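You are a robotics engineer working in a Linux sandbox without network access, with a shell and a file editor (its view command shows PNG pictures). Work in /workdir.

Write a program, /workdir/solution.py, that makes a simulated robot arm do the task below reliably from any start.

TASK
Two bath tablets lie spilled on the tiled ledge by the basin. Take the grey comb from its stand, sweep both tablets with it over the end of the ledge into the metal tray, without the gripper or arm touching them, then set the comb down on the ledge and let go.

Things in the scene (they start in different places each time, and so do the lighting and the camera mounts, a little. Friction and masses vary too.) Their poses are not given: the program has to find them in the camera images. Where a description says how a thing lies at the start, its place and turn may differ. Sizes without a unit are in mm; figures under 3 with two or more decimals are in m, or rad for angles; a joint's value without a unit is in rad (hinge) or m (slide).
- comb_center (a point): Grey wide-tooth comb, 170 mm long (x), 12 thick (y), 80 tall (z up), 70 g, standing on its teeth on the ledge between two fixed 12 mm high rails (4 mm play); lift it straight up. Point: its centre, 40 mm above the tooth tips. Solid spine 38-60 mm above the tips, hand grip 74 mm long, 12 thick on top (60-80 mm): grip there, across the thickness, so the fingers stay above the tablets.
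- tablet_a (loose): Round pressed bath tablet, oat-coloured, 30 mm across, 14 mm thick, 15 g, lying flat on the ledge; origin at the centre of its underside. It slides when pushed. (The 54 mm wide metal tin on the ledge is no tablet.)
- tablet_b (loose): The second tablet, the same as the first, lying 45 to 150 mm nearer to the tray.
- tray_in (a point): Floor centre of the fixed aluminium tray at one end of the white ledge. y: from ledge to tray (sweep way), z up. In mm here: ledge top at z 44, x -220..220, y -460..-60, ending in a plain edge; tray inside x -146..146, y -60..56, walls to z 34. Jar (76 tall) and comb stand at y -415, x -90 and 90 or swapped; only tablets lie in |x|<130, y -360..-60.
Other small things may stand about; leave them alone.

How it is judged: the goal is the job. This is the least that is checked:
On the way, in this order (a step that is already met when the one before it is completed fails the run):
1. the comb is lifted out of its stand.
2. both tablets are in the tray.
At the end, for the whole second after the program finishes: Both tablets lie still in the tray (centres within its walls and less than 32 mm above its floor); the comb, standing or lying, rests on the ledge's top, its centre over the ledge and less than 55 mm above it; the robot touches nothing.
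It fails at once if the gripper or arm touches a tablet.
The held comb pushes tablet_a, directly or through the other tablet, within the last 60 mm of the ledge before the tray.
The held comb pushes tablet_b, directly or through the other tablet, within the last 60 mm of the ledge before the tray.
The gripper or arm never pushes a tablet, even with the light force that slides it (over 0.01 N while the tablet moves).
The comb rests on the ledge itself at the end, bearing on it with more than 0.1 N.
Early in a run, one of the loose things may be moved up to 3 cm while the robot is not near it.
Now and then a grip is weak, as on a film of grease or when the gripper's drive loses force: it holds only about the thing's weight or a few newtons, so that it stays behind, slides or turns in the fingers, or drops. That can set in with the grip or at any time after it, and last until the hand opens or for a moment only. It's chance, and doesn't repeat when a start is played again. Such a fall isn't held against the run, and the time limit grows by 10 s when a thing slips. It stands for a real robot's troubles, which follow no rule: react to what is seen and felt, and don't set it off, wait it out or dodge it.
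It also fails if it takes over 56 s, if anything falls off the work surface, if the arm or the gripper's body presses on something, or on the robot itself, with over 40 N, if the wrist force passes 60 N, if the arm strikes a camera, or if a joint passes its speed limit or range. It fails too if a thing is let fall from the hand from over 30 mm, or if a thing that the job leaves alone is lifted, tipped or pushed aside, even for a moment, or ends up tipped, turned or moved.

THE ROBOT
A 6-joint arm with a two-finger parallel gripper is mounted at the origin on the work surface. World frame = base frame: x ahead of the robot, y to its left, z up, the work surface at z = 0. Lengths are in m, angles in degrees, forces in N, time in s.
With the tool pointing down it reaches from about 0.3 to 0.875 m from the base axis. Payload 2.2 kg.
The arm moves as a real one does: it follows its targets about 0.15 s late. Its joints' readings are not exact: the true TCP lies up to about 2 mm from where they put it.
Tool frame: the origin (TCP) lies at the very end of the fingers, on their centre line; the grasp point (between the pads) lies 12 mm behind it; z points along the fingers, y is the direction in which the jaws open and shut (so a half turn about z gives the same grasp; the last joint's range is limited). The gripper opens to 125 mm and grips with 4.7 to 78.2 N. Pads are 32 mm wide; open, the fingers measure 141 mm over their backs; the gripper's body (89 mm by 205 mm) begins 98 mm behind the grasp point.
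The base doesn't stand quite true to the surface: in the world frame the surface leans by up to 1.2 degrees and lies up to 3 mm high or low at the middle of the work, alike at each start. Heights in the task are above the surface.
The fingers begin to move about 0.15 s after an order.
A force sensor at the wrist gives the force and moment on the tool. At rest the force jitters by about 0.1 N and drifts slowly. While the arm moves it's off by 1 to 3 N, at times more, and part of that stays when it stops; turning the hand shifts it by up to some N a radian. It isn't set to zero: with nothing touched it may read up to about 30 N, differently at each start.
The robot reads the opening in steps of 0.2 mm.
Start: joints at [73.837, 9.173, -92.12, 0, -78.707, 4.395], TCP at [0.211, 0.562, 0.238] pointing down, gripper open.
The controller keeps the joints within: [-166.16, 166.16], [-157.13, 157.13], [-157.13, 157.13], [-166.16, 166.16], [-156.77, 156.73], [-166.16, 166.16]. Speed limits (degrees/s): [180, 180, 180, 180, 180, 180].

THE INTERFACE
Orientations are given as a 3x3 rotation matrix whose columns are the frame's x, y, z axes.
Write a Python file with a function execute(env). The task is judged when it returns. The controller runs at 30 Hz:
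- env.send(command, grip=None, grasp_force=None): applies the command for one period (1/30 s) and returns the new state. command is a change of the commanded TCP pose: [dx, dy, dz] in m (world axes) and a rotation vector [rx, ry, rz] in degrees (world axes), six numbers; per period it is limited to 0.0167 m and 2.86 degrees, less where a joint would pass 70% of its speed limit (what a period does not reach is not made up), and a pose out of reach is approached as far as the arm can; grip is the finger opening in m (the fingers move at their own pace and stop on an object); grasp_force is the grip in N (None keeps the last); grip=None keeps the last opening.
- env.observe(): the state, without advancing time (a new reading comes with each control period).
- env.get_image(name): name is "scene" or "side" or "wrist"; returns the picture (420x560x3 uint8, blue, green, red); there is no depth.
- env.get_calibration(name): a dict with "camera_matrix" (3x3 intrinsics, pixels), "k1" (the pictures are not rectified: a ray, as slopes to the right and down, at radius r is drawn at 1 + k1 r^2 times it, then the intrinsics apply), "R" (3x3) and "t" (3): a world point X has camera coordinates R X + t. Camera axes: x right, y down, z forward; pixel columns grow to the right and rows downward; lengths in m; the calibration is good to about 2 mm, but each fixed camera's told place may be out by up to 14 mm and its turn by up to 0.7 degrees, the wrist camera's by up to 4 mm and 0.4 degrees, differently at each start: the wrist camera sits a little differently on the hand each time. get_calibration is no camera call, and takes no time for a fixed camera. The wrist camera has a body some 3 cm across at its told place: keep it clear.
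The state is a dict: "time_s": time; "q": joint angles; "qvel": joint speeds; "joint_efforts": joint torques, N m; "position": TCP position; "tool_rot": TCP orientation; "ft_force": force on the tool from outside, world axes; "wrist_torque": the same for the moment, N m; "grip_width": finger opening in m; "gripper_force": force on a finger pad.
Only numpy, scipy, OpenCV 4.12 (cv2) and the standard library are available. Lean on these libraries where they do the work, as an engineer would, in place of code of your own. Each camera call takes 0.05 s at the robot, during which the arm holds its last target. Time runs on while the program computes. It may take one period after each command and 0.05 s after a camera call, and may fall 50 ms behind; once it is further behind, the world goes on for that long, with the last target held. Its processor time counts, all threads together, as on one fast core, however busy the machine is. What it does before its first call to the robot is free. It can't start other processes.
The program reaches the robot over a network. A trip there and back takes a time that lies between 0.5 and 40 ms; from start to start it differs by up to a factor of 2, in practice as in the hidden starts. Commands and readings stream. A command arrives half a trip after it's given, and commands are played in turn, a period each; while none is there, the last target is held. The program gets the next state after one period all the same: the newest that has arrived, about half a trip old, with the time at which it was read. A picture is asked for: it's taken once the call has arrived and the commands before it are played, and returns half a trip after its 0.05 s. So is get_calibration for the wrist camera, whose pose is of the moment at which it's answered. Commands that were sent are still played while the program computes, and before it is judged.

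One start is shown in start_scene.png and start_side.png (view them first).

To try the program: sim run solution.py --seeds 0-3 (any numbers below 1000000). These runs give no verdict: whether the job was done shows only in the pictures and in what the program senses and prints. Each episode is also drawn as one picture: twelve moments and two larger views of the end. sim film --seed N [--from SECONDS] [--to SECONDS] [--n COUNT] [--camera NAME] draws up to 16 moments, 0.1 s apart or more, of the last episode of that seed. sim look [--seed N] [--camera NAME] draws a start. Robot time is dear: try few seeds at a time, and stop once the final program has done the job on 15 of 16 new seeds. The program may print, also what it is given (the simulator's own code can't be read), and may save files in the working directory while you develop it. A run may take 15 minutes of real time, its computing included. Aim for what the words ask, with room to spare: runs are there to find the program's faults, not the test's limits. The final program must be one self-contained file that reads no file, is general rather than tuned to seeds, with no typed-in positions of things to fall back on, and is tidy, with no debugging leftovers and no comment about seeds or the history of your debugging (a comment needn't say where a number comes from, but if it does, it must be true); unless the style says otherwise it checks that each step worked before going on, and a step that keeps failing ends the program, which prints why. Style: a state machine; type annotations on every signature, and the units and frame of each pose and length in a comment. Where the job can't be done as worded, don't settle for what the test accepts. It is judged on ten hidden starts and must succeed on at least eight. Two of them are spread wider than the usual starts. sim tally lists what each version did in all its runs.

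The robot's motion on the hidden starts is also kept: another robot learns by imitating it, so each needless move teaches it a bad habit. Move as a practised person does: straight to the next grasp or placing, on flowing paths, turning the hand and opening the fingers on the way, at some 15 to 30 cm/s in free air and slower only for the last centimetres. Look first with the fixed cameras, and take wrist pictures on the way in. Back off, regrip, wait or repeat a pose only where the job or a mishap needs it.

View /workdir/start_scene.png

View /workdir/start_side.png

```bash
cd /workdir; ls -la; sim --help; sim run --help; sim look --help; sim film --help; nproc; python3 -c "import cv2,scipy,numpy;print(cv2.__version__,scipy.__version__,numpy.__version__)"
```

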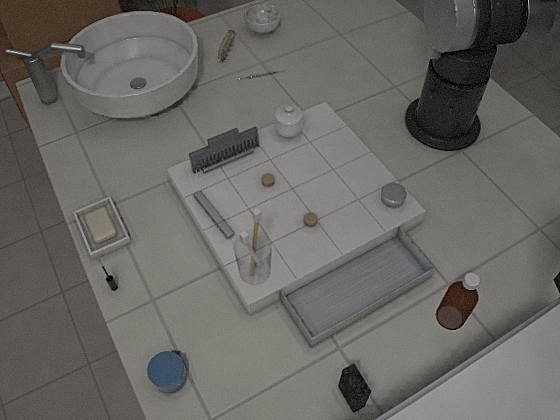

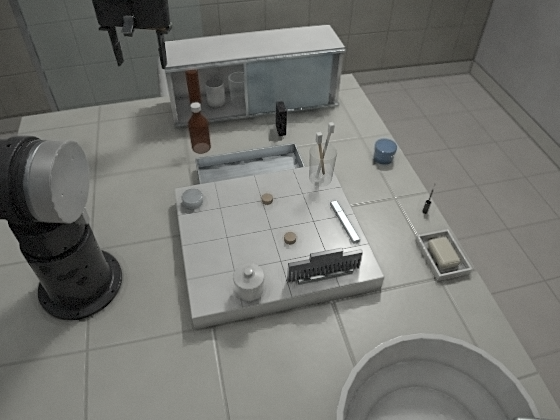

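```text
total 664
drwxr-xr-x  3 agent agent   4096 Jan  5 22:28 .
drwxr-xr-x 23 root  root    4096 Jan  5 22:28 ..
drwxr-xr-x  2 agent agent   4096 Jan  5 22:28 pics
-rw-r--r--  1 agent agent 351967 Jan  1  1970 start_scene.png
-rw-r--r--  1 agent agent 311581 Jan  1  1970 start_side.png
usage: sim [-h] {run,look,film,tally} ...

positional arguments:
  {run,look,film,tally}

options:
  -h, --help            show this help message and exit
usage: sim run [-h] [--seeds SEEDS] [--film] program

positional arguments:
  program

options:
  -h, --help     show this help message and exit
  --seeds SEEDS
  --film
usage: sim look [-h] [--seed SEED] [--camera CAMERA]

options:
  -h, --help       show this help message and exit
  --seed SEED
  --camera CAMERA
usage: sim film [-h] [--seed SEED] [--from START] [--to STOP] [--n N]
                [--camera CAMERA]

options:
  -h, --help       show this help message and exit
  --seed SEED
  --from START
  --to STOP
  --n N
  --camera CAMERA
4
4.12.0 1.16.1 2.3.5
```

```bash
cd /workdir; for s in 0 1 2 3; do sim look --seed $s; done; sim look --seed 0 --camera wrist; ls -la pics; sim tally
```

```text
picture: /workdir/pics/look_1.png
picture: /workdir/pics/look_2.png
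picture: /workdir/pics/look_3.png
picture: /workdir/pics/look_4.png
picture: /workdir/pics/look_5.png
total 1692
drwxr-xr-x 2 agent agent   4096 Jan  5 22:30 .
drwxr-xr-x 3 agent agent   4096 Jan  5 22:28 ..
-rw-r--r-- 1 agent agent 349821 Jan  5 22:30 look_1.png
-rw-r--r-- 1 agent agent 354064 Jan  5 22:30 look_2.png
-rw-r--r-- 1 agent agent 356047 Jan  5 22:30 look_3.png
-rw-r--r-- 1 agent agent 350422 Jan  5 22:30 look_4.png
-rw-r--r-- 1 agent agent 303896 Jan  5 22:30 look_5.png
no runs yet
```

```bash
cd /workdir; python3 -c "
import cv2,numpy as np
im=[cv2.imread(f'pics/look_{i}.png') for i in range(1,6)]
print([i.shape for i in im])
im.append(im[0]*0)
cv2.imwrite('m.png',np.vstack([np.hstack(im[:3]),np.hstack(im[3:])]))"
```

View /workdir/m.png

```text
[(420, 560, 3), (420, 560, 3), (420, 560, 3), (420, 560, 3), (420, 560, 3)]
```

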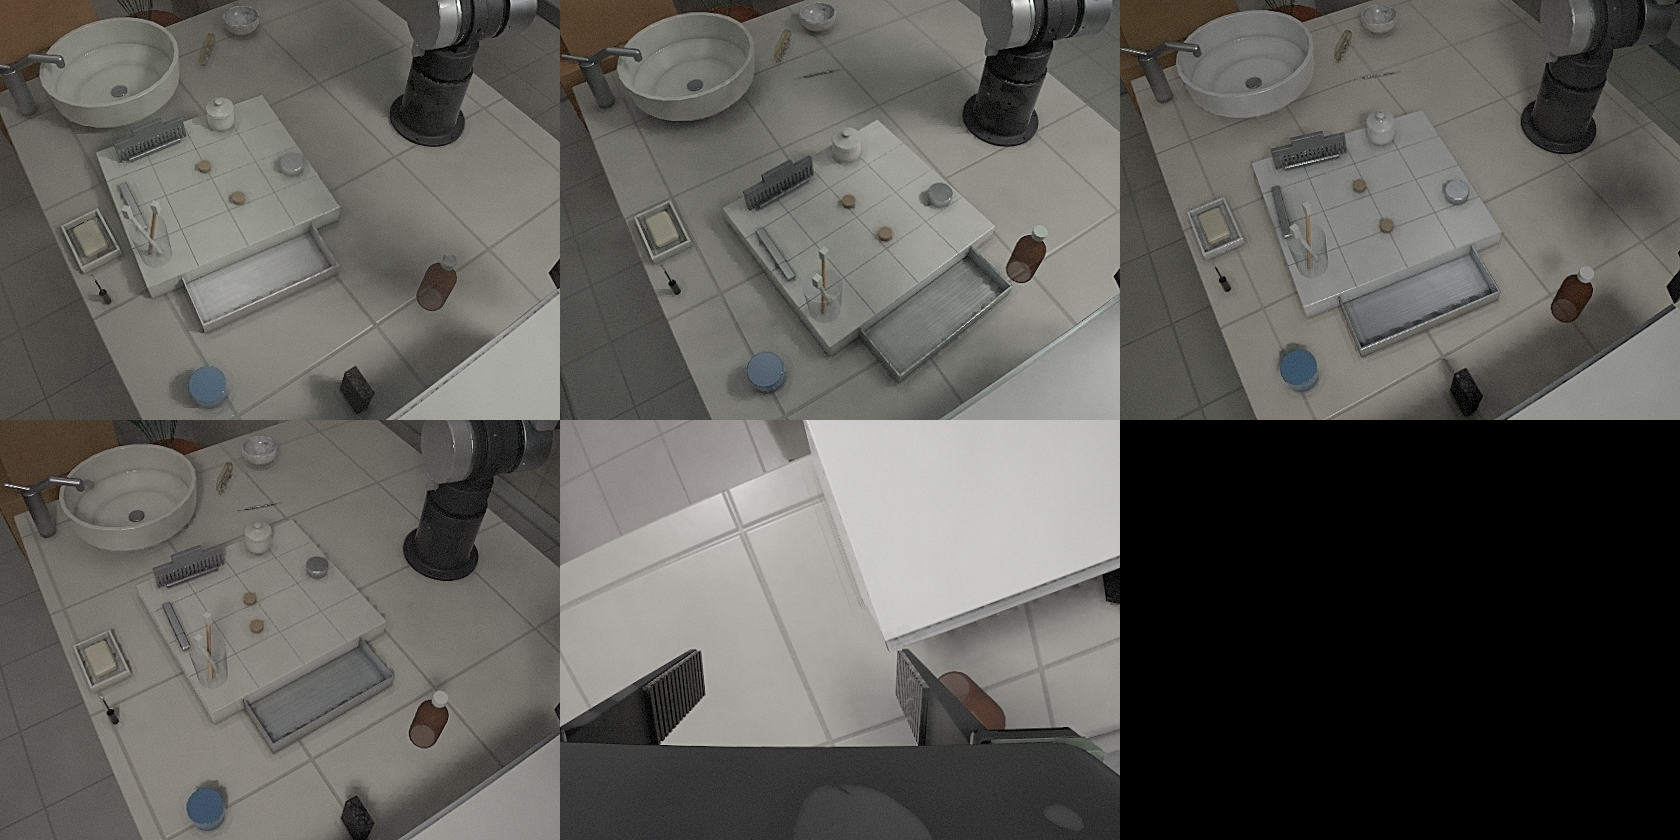

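```bash
cd /workdir; mkdir -p data; cat > probe.py <<'E'
import pickle, time, os
def execute(env):
    d={'state':env.observe()}
    for n in ('scene','side','wrist'):
        d[n]=(env.get_image(n),env.get_calibration(n))
    d['scene2']=env.get_image('scene'); d['side2']=env.get_image('side')
    fn='data/s_%d.pkl'%(int(abs(d['scene'][1]['t'][0])*1e9)%1000000)
    pickle.dump(d,open(fn,'wb'))
    print(fn)
    print(env.observe())
    for n in ('scene','side','wrist'): print(n,d[n][1])
E
time sim run probe.py --seeds 0-1; ls data pics
```

```text
seed 0: ran (1.58 s)
  peaks (forces smoothed over 0.04 s; joint_speed as a share of its limit): {'wrist_N': 0.15, 'joint_speed': 0.0}
  printed:
    data/s_513735.pkl
    {'time_s': 0.2833, 'q': array([ 73.83472204,   9.17238349, -92.12071799,   0.13636584,
           -78.70644027,   4.39339809]), 'qvel': array([-0.0080987 , -0.03881905, -0.03057211,  0.02359043, -0.13534399,
            0.05590705]), 'joint_efforts': array([ 1.69245374e-01, -4.45505723e+01,  3.38041197e+01, -1.80068537e+00,
           -5.22040699e-02, -3.11150404e-02]), 'position': array([0.20980246, 0.56203561, 0.23834636]), 'tool_rot': array([[ 3.51602607e-01,  9.36146672e-01, -2.23928903e-03],
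           [ 9.36149335e-01, -3.51602034e-01,  6.57995820e-04],
           [-1.71357981e-04, -2.32766199e-03, -9.99997276e-01]]), 'ft_force': array([  3.93727809,   7.00648984, -12.25682109]), 'wrist_torque': array([ 0.17673417, -0.23258802, -0.07670199]), 'gripper_force': 0.0, 'grip_width': 0.12509499999999998}
    scene {'camera_matrix': array([[533.47881069,   0.        , 284.02224906],
           [  0.        , 533.47881069, 202.97125578],
           [  0.        ,   0.        ,   1.        ]]), 'k1': -0.11586825412748092, 'R': array([[-0.83282783,  0.55338373,  0.01281602],
           [ 0.44581723,  0.6843069 , -0.57703644],
           [-0.32809267, -0.47485841, -0.81661784]]), 't': array([ 0.36751374, -0.21754493,  1.3949102 ])}
    side {'camera_matrix': array([[455.97772697,   0.        , 280.53410266],
           [  0.        , 455.97772697, 206.46143606],
           [  0.        ,   0.        ,   1.        ]]), 'k1': -0.09051793802005902, 'R': array([[ 0.96365907, -0.26673042, -0.01469983],
           [-0.20428426, -0.70035749, -0.68393518],
           [ 0.17213119,  0.66208328, -0.72939467]]), 't': array([-0.4607047 ,  0.20458594,  1.08513713])}
    wrist {'camera_matrix': array([[332.69022286,   0.        , 275.59987657],
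           [  0.        , 332.69022286, 211.01701196],
           [  0.        ,   0.        ,   1.        ]]), 'k1': -0.07459237397334256, 'R': array([[ 0.93559311, -0.35307156, -0.00245178],
           [-0.34405076, -0.91320554,  0.21836831],
           [-0.07933862, -0.20346035, -0.97586335]]), 't': array([-0.02156227,  0.55690414,  0.57808736])}
seed 1: ran (1.57 s)
  peaks (forces smoothed over 0.04 s; joint_speed as a share of its limit): {'wrist_N': 0.15, 'joint_speed': 0.0}
  printed:
    data/s_659288.pkl
    {'time_s': 0.275, 'q': array([ 73.8317955 ,   9.17456076, -92.12045468,   0.13671333,
           -78.70501039,   4.39307103]), 'qvel': array([ 0.04577648, -0.1167326 , -0.08418757,  0.05811226,  0.02804974,
           -0.07593788]), 'joint_efforts': array([ 2.04250706e-01, -4.45482973e+01,  3.38475637e+01, -1.80407678e+00,
           -4.82245849e-02, -1.28982709e-02]), 'position': array([0.2098312 , 0.56203342, 0.23832571]), 'tool_rot': array([[ 3.51646245e-01,  9.36130262e-01, -2.24730819e-03],
           [ 9.36132943e-01, -3.51645687e-01,  6.51651243e-04],
           [-1.80225785e-04, -2.33292994e-03, -9.99997262e-01]]), 'ft_force': array([ 1.1719101, -7.0560022, -3.4484037]), 'wrist_torque': array([-0.07833801,  0.00685882, -0.08215474]), 'gripper_force': 0.0, 'grip_width': 0.12509499999999998}
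    scene {'camera_matrix': array([[533.47881069,   0.        , 284.02224906],
           [  0.        , 533.47881069, 202.97125578],
           [  0.        ,   0.        ,   1.        ]]), 'k1': -0.11586825412748092, 'R': array([[-0.85833976,  0.51293837, -0.01212772],
           [ 0.42731713,  0.7015803 , -0.57025007],
           [-0.28399457, -0.4946507 , -0.82138162]]), 't': array([ 0.41665929, -0.23396366,  1.37592893])}
    side {'camera_matrix': array([[455.97772697,   0.        , 280.53410266],
           [  0.        , 455.97772697, 206.46143606],
           [  0.        ,   0.        ,   1.        ]]), 'k1': -0.09051793802005902, 'R': array([[ 0.97445858, -0.22450365, -0.00534756],
           [-0.16646054, -0.70612885, -0.68823901],
           [ 0.1507361 ,  0.67155056, -0.72546432]]), 't': array([-0.46016762,  0.19145617,  1.09195375])}
    wrist {'camera_matrix': array([[332.69022286,   0.        , 275.59987657],
           [  0.        , 332.69022286, 211.01701196],
           [  0.        ,   0.        ,   1.        ]]), 'k1': -0.07459237397334256, 'R': array([[ 0.93559311, -0.35307156, -0.00245178],
           [-0.34405076, -0.91320554,  0.21836831],
           [-0.07933862, -0.20346035, -0.97586335]]), 't': array([-0.0215596 ,  0.5569042 ,  0.57808821])}
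2 run
data:
s_513735.pkl
s_659288.pkl

pics:
look_1.png
look_2.png
look_3.png
look_4.png
look_5.png

real	0m1.935s
user	0m0.024s
sys	0m0.000s
```

```bash
cd /workdir; rm data/*; cat > probe.py <<'E'
import pickle, os
def execute(env):
    d={'state':env.observe()}
    for n in ('scene','side','wrist'):
        d[n]=(env.get_image(n),env.get_calibration(n))
    fn='data/s_%02d.pkl'%len(os.listdir('data'))
    pickle.dump(d,open(fn,'wb'))
    print(fn)
E
for s in $(seq 0 19); do sim run probe.py --seeds $s | grep data/; done | tr '\n' ' '
cat > ortho.py <<'E'
import pickle,cv2,numpy as np
def proj(c,X):
    P=X@c['R'].T+c['t']; s=P[...,:2]/P[...,2:]
    s=s*(1+c['k1']*(s**2).sum(-1,keepdims=True)); K=c['camera_matrix']
    return s*K[0,0]+K[:2,2]
def ortho(im,c,z,res=0.002):
    xs=np.arange(0.1,0.9,res); ys=np.arange(0.45,-0.45,-res)
    X=np.stack([*np.meshgrid(xs,ys),np.full((len(ys),len(xs)),z)],-1)
    return cv2.remap(im,proj(c,X).astype(np.float32),None,cv2.INTER_LINEAR)
if __name__=='__main__':
  for cam in ('scene','side'):
    o=[]
    for s in range(20):
        d=pickle.load(open(f'data/s_{s:02d}.pkl','rb'))
        o.append(ortho(*d[cam],0.046))
    cv2.imwrite(f'm_{cam}.png',np.vstack([np.hstack(o[i:i+5]) for i in range(0,20,5)]))
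  st=d['state'];c=d['wrist'][1]
  print(st['tool_rot'].T@(-c['R'].T@c['t']-st['position']), st['tool_rot'].T@c['R'].T)
  for cam in ('scene','side'):
    c=d[cam][1];print(-c['R'].T@c['t'])
E
python3 ortho.py
```

View /workdir/m_scene.png

View /workdir/m_side.png

```text
    data/s_00.pkl     data/s_01.pkl     data/s_02.pkl     data/s_03.pkl     data/s_04.pkl     data/s_05.pkl     data/s_06.pkl     data/s_07.pkl     data/s_08.pkl     data/s_09.pkl     data/s_10.pkl     data/s_11.pkl     data/s_12.pkl     data/s_13.pkl     data/s_14.pkl     data/s_15.pkl     data/s_16.pkl     data/s_17.pkl     data/s_18.pkl     data/s_19.pkl [ 0.06972687  0.02445063 -0.20427004] [[-1.57004622e-03 -9.75923632e-01 -2.18106854e-01]
 [ 9.99998764e-01 -1.51441546e-03 -4.22226274e-04]
 [ 8.17562080e-05 -2.18107247e-01  9.75924804e-01]]
[0.86879611 0.63407236 0.99370282]
[ 0.31063591 -0.69794536  0.92589531]
```

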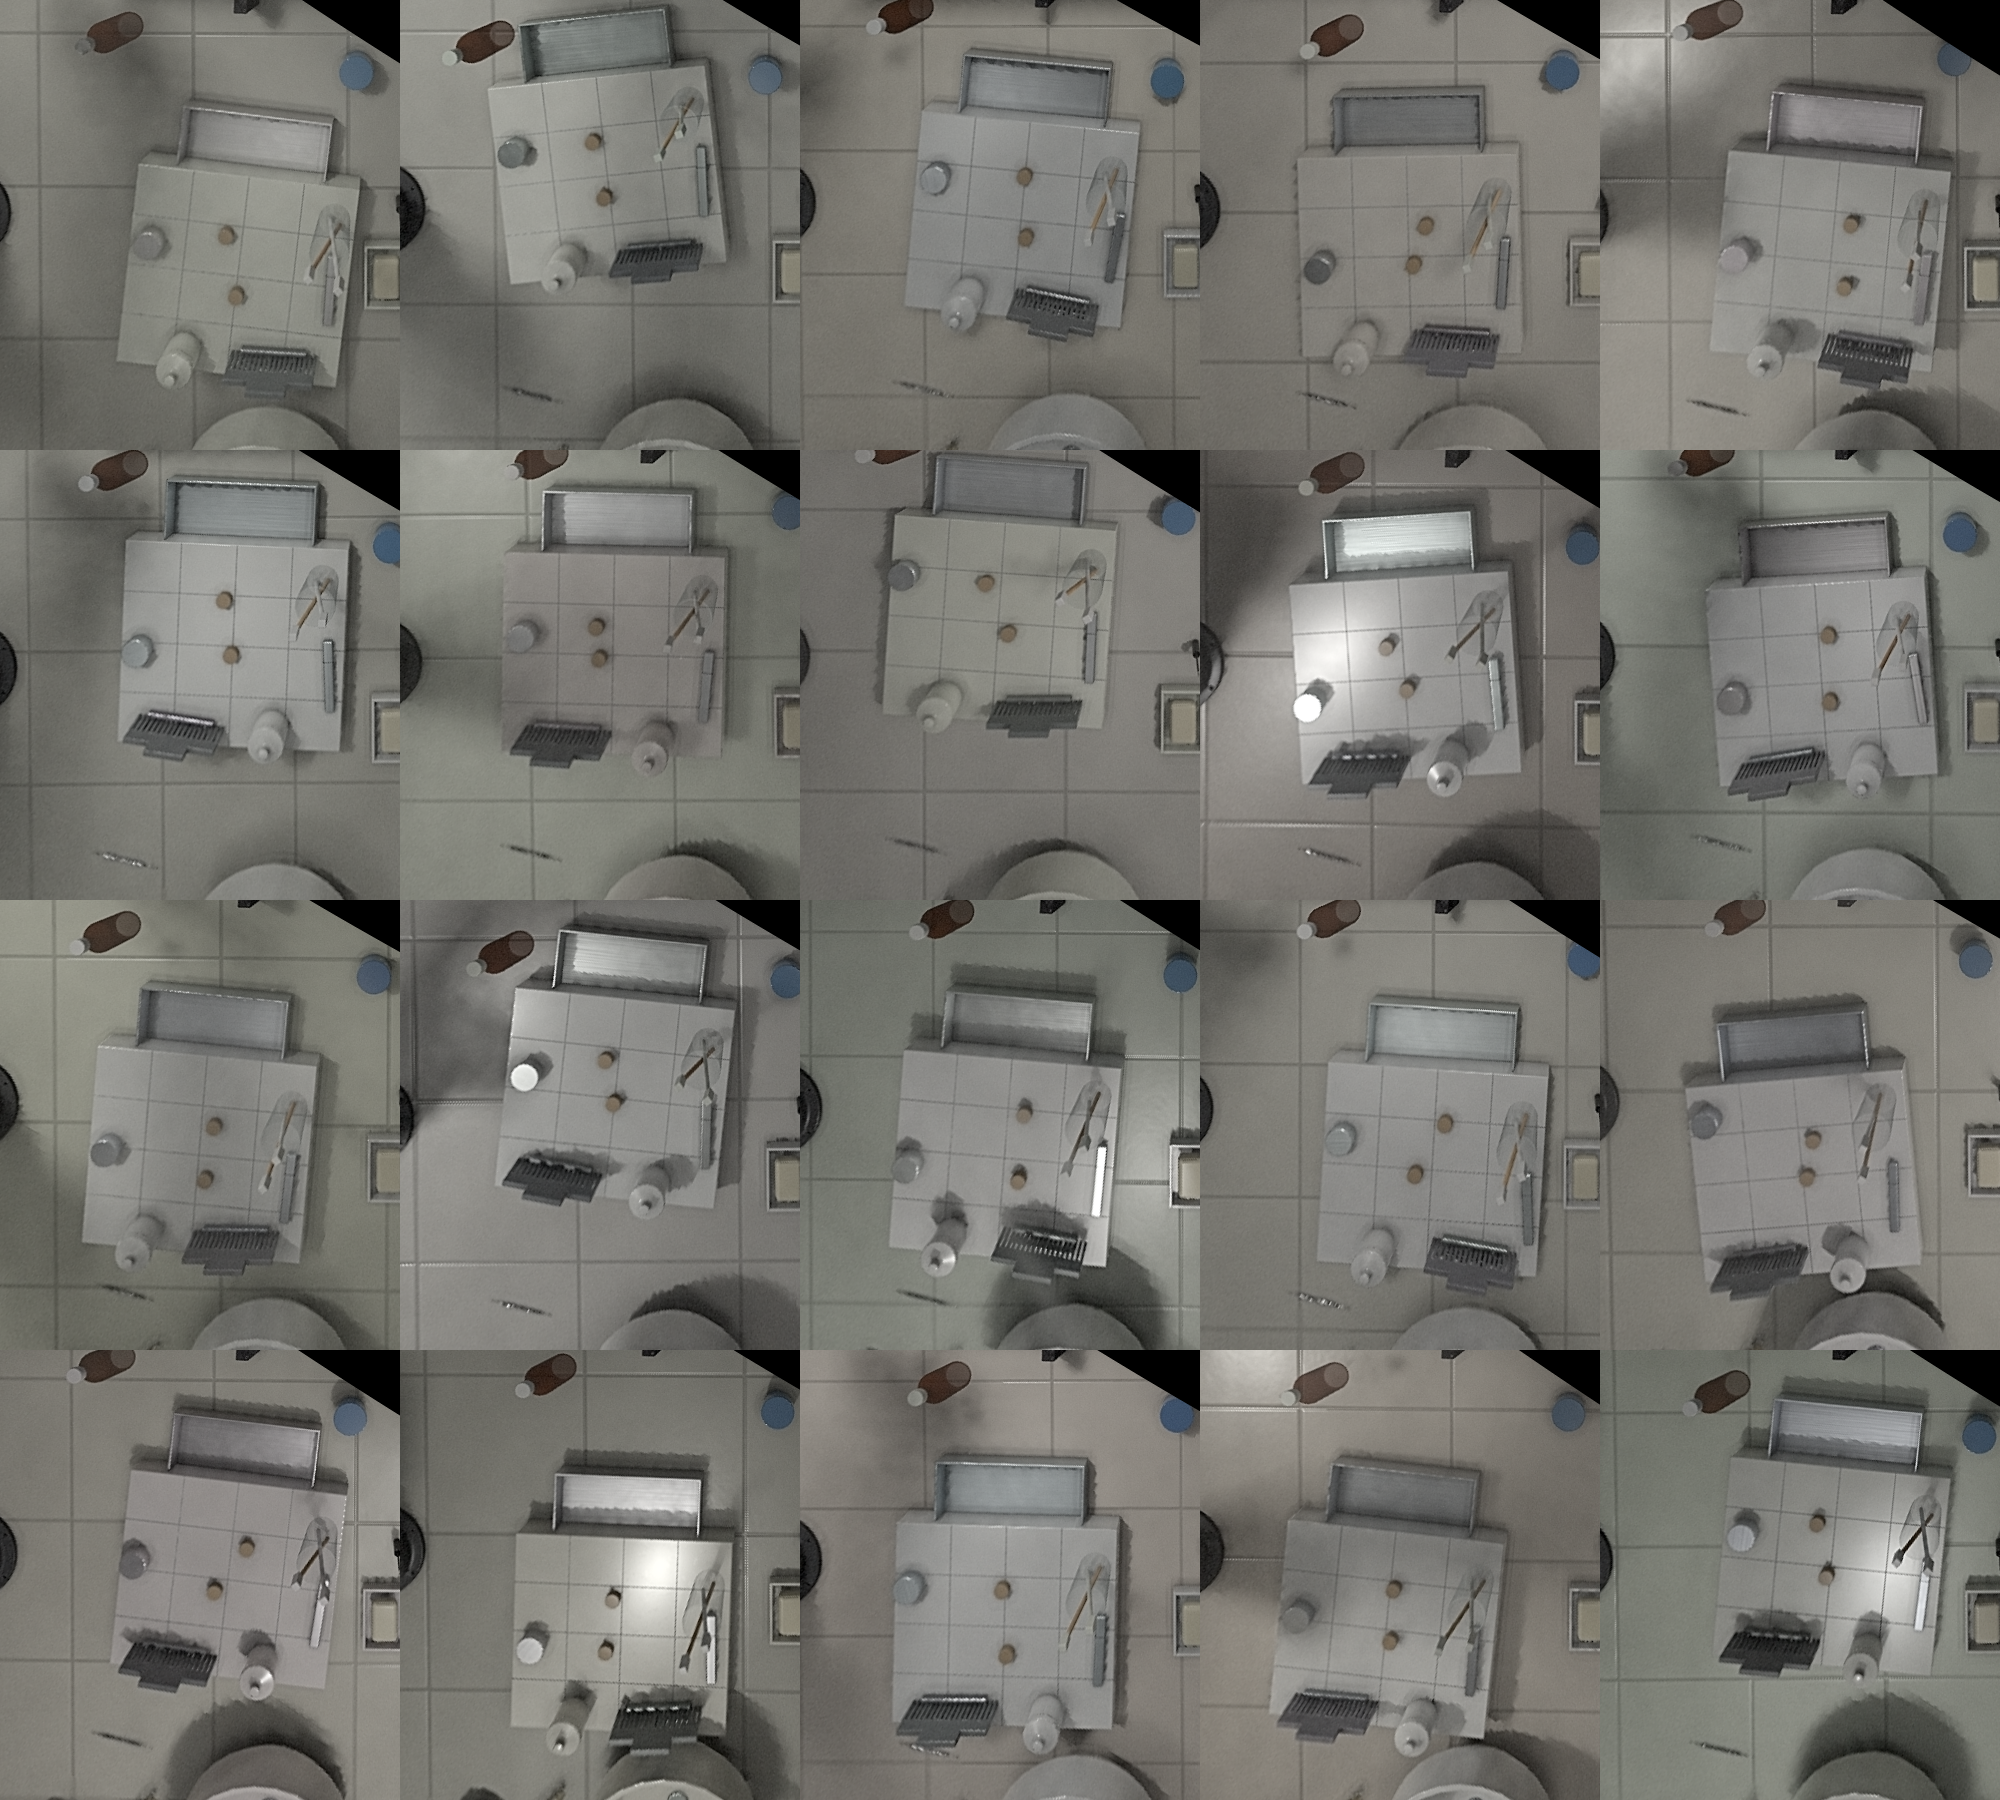

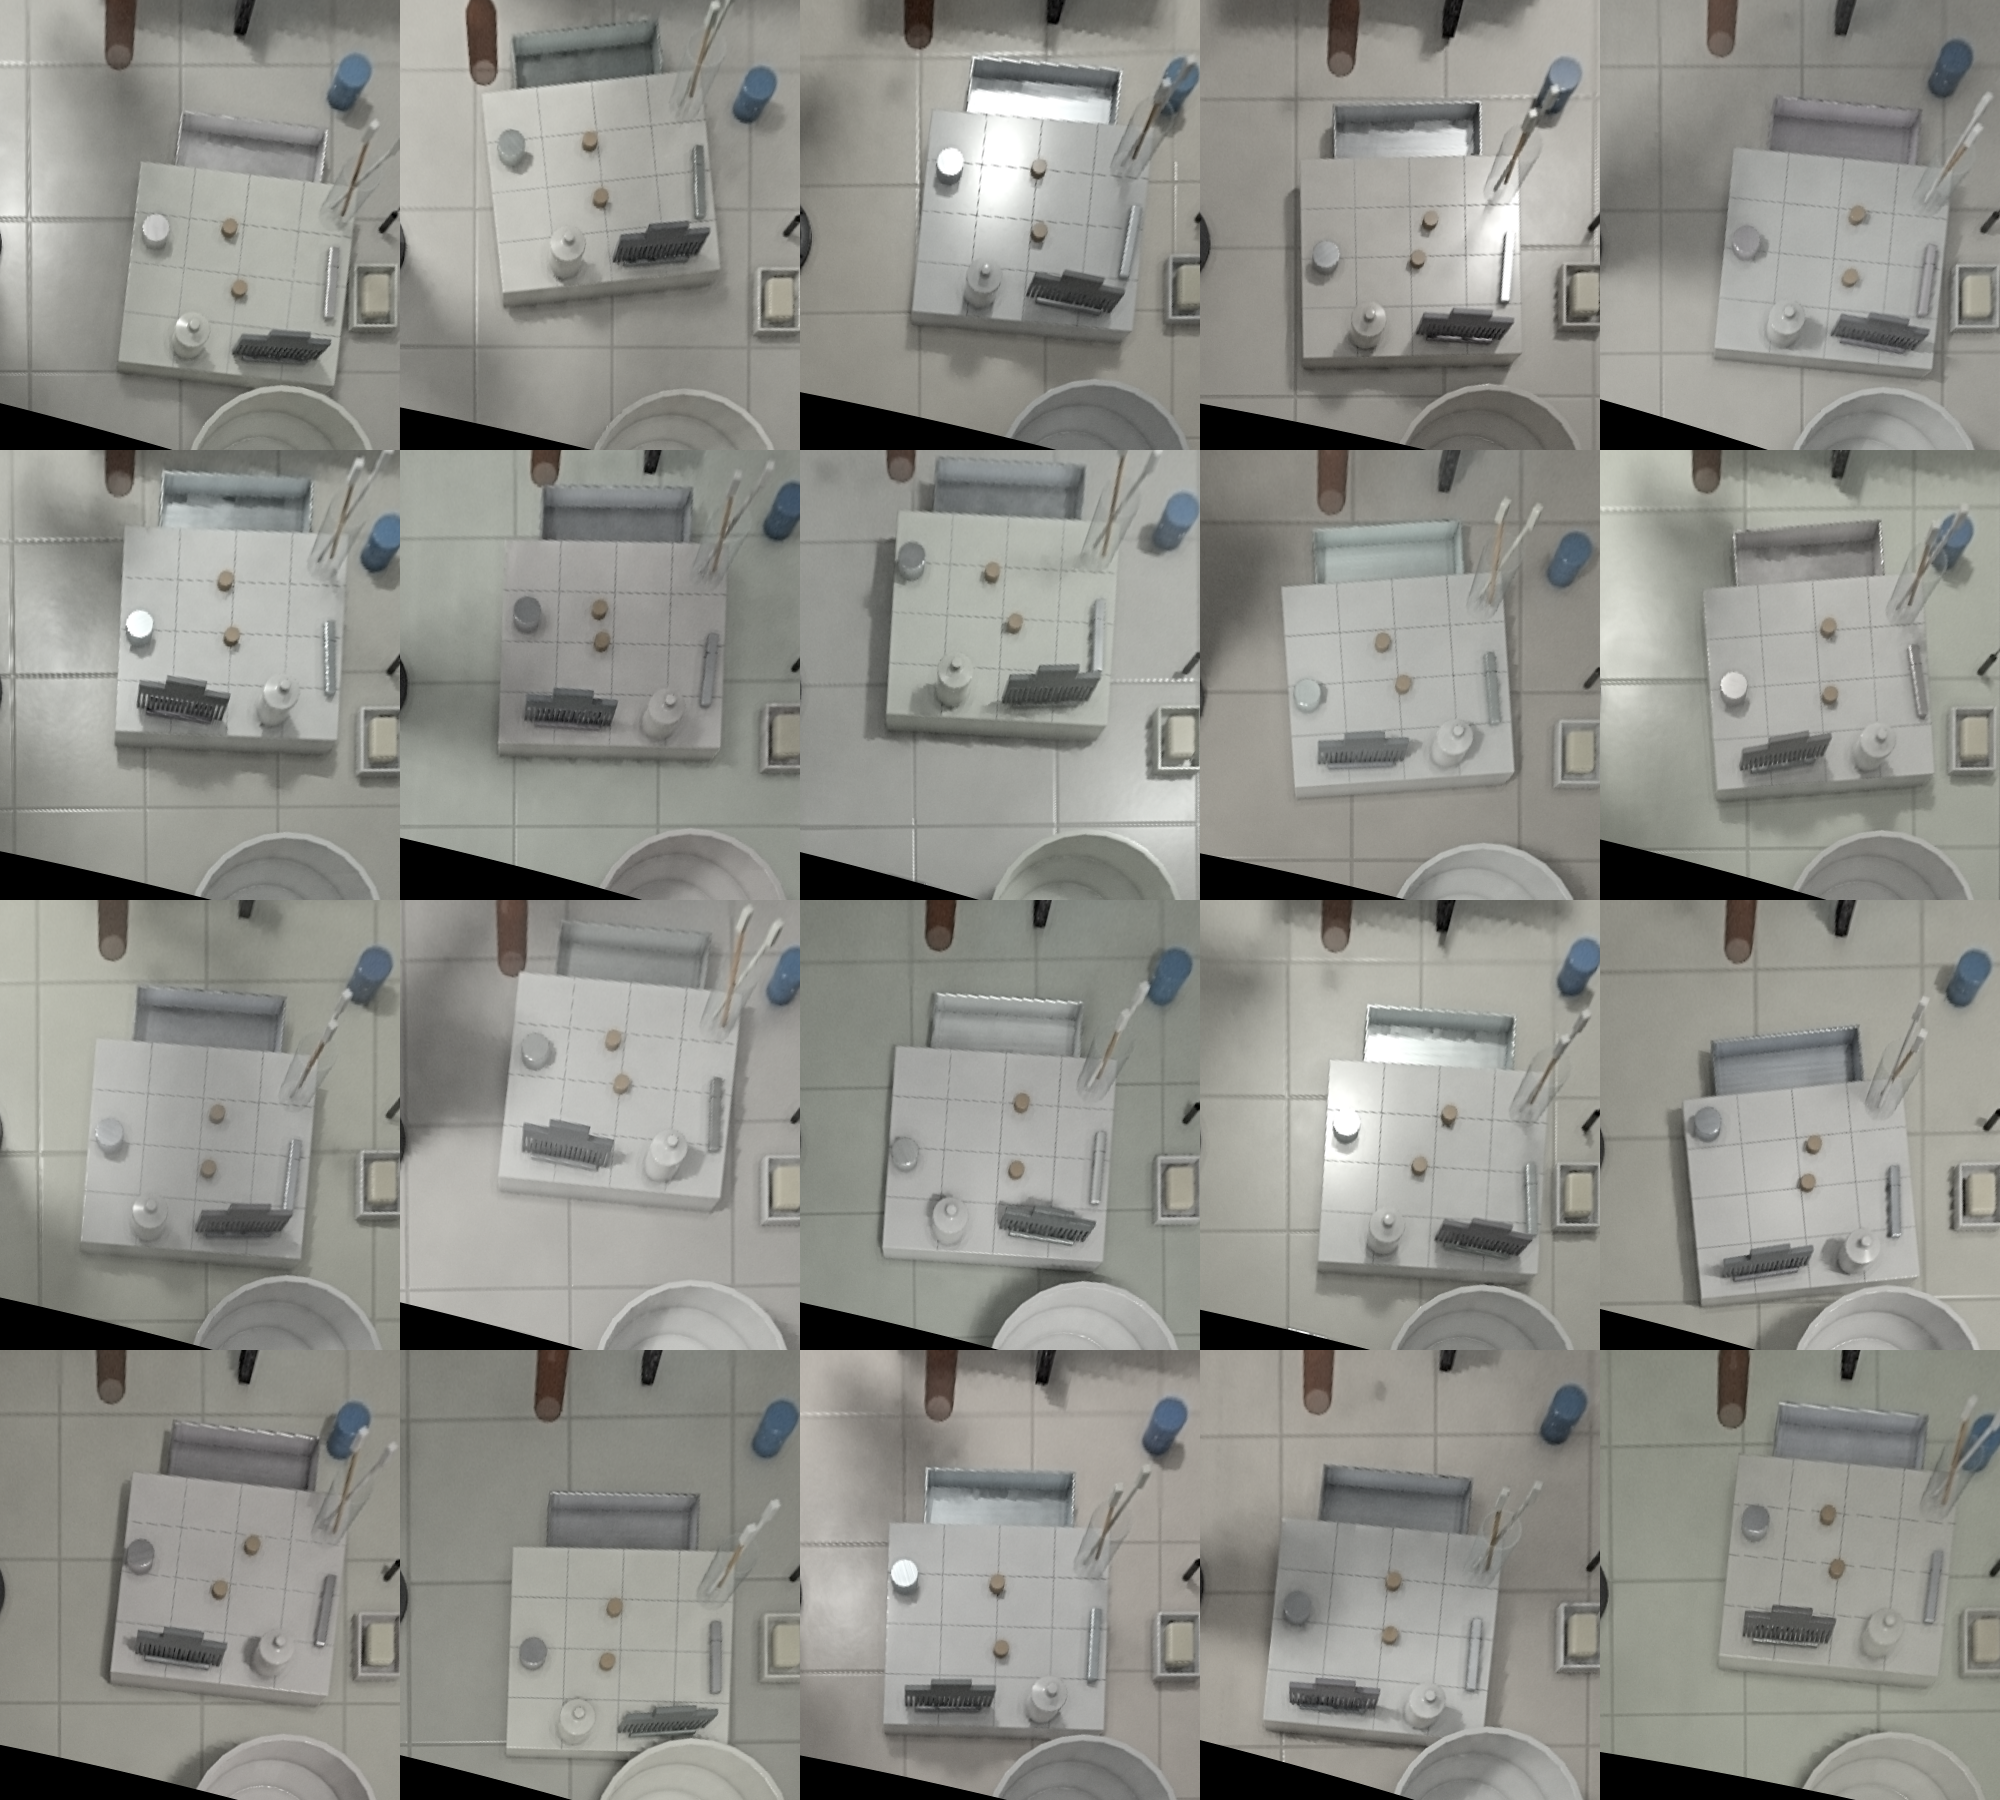

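```bash
cd /workdir; cat > z.py <<'E'
import pickle,cv2,numpy as np
o=[]
for s in (2,11,16):
    d=pickle.load(open(f'data/s_{s:02d}.pkl','rb'))
    o.append(np.hstack([cv2.resize(d['scene'][0][70:370,80:460],None,fx=2.3,fy=2.3,interpolation=cv2.INTER_CUBIC),cv2.resize(d['side'][0][100:400,110:490],None,fx=2.3,fy=2.3,interpolation=cv2.INTER_CUBIC)]))
cv2.imwrite('m.png',np.vstack(o))
E
python3 z.py
```

View /workdir/m.png

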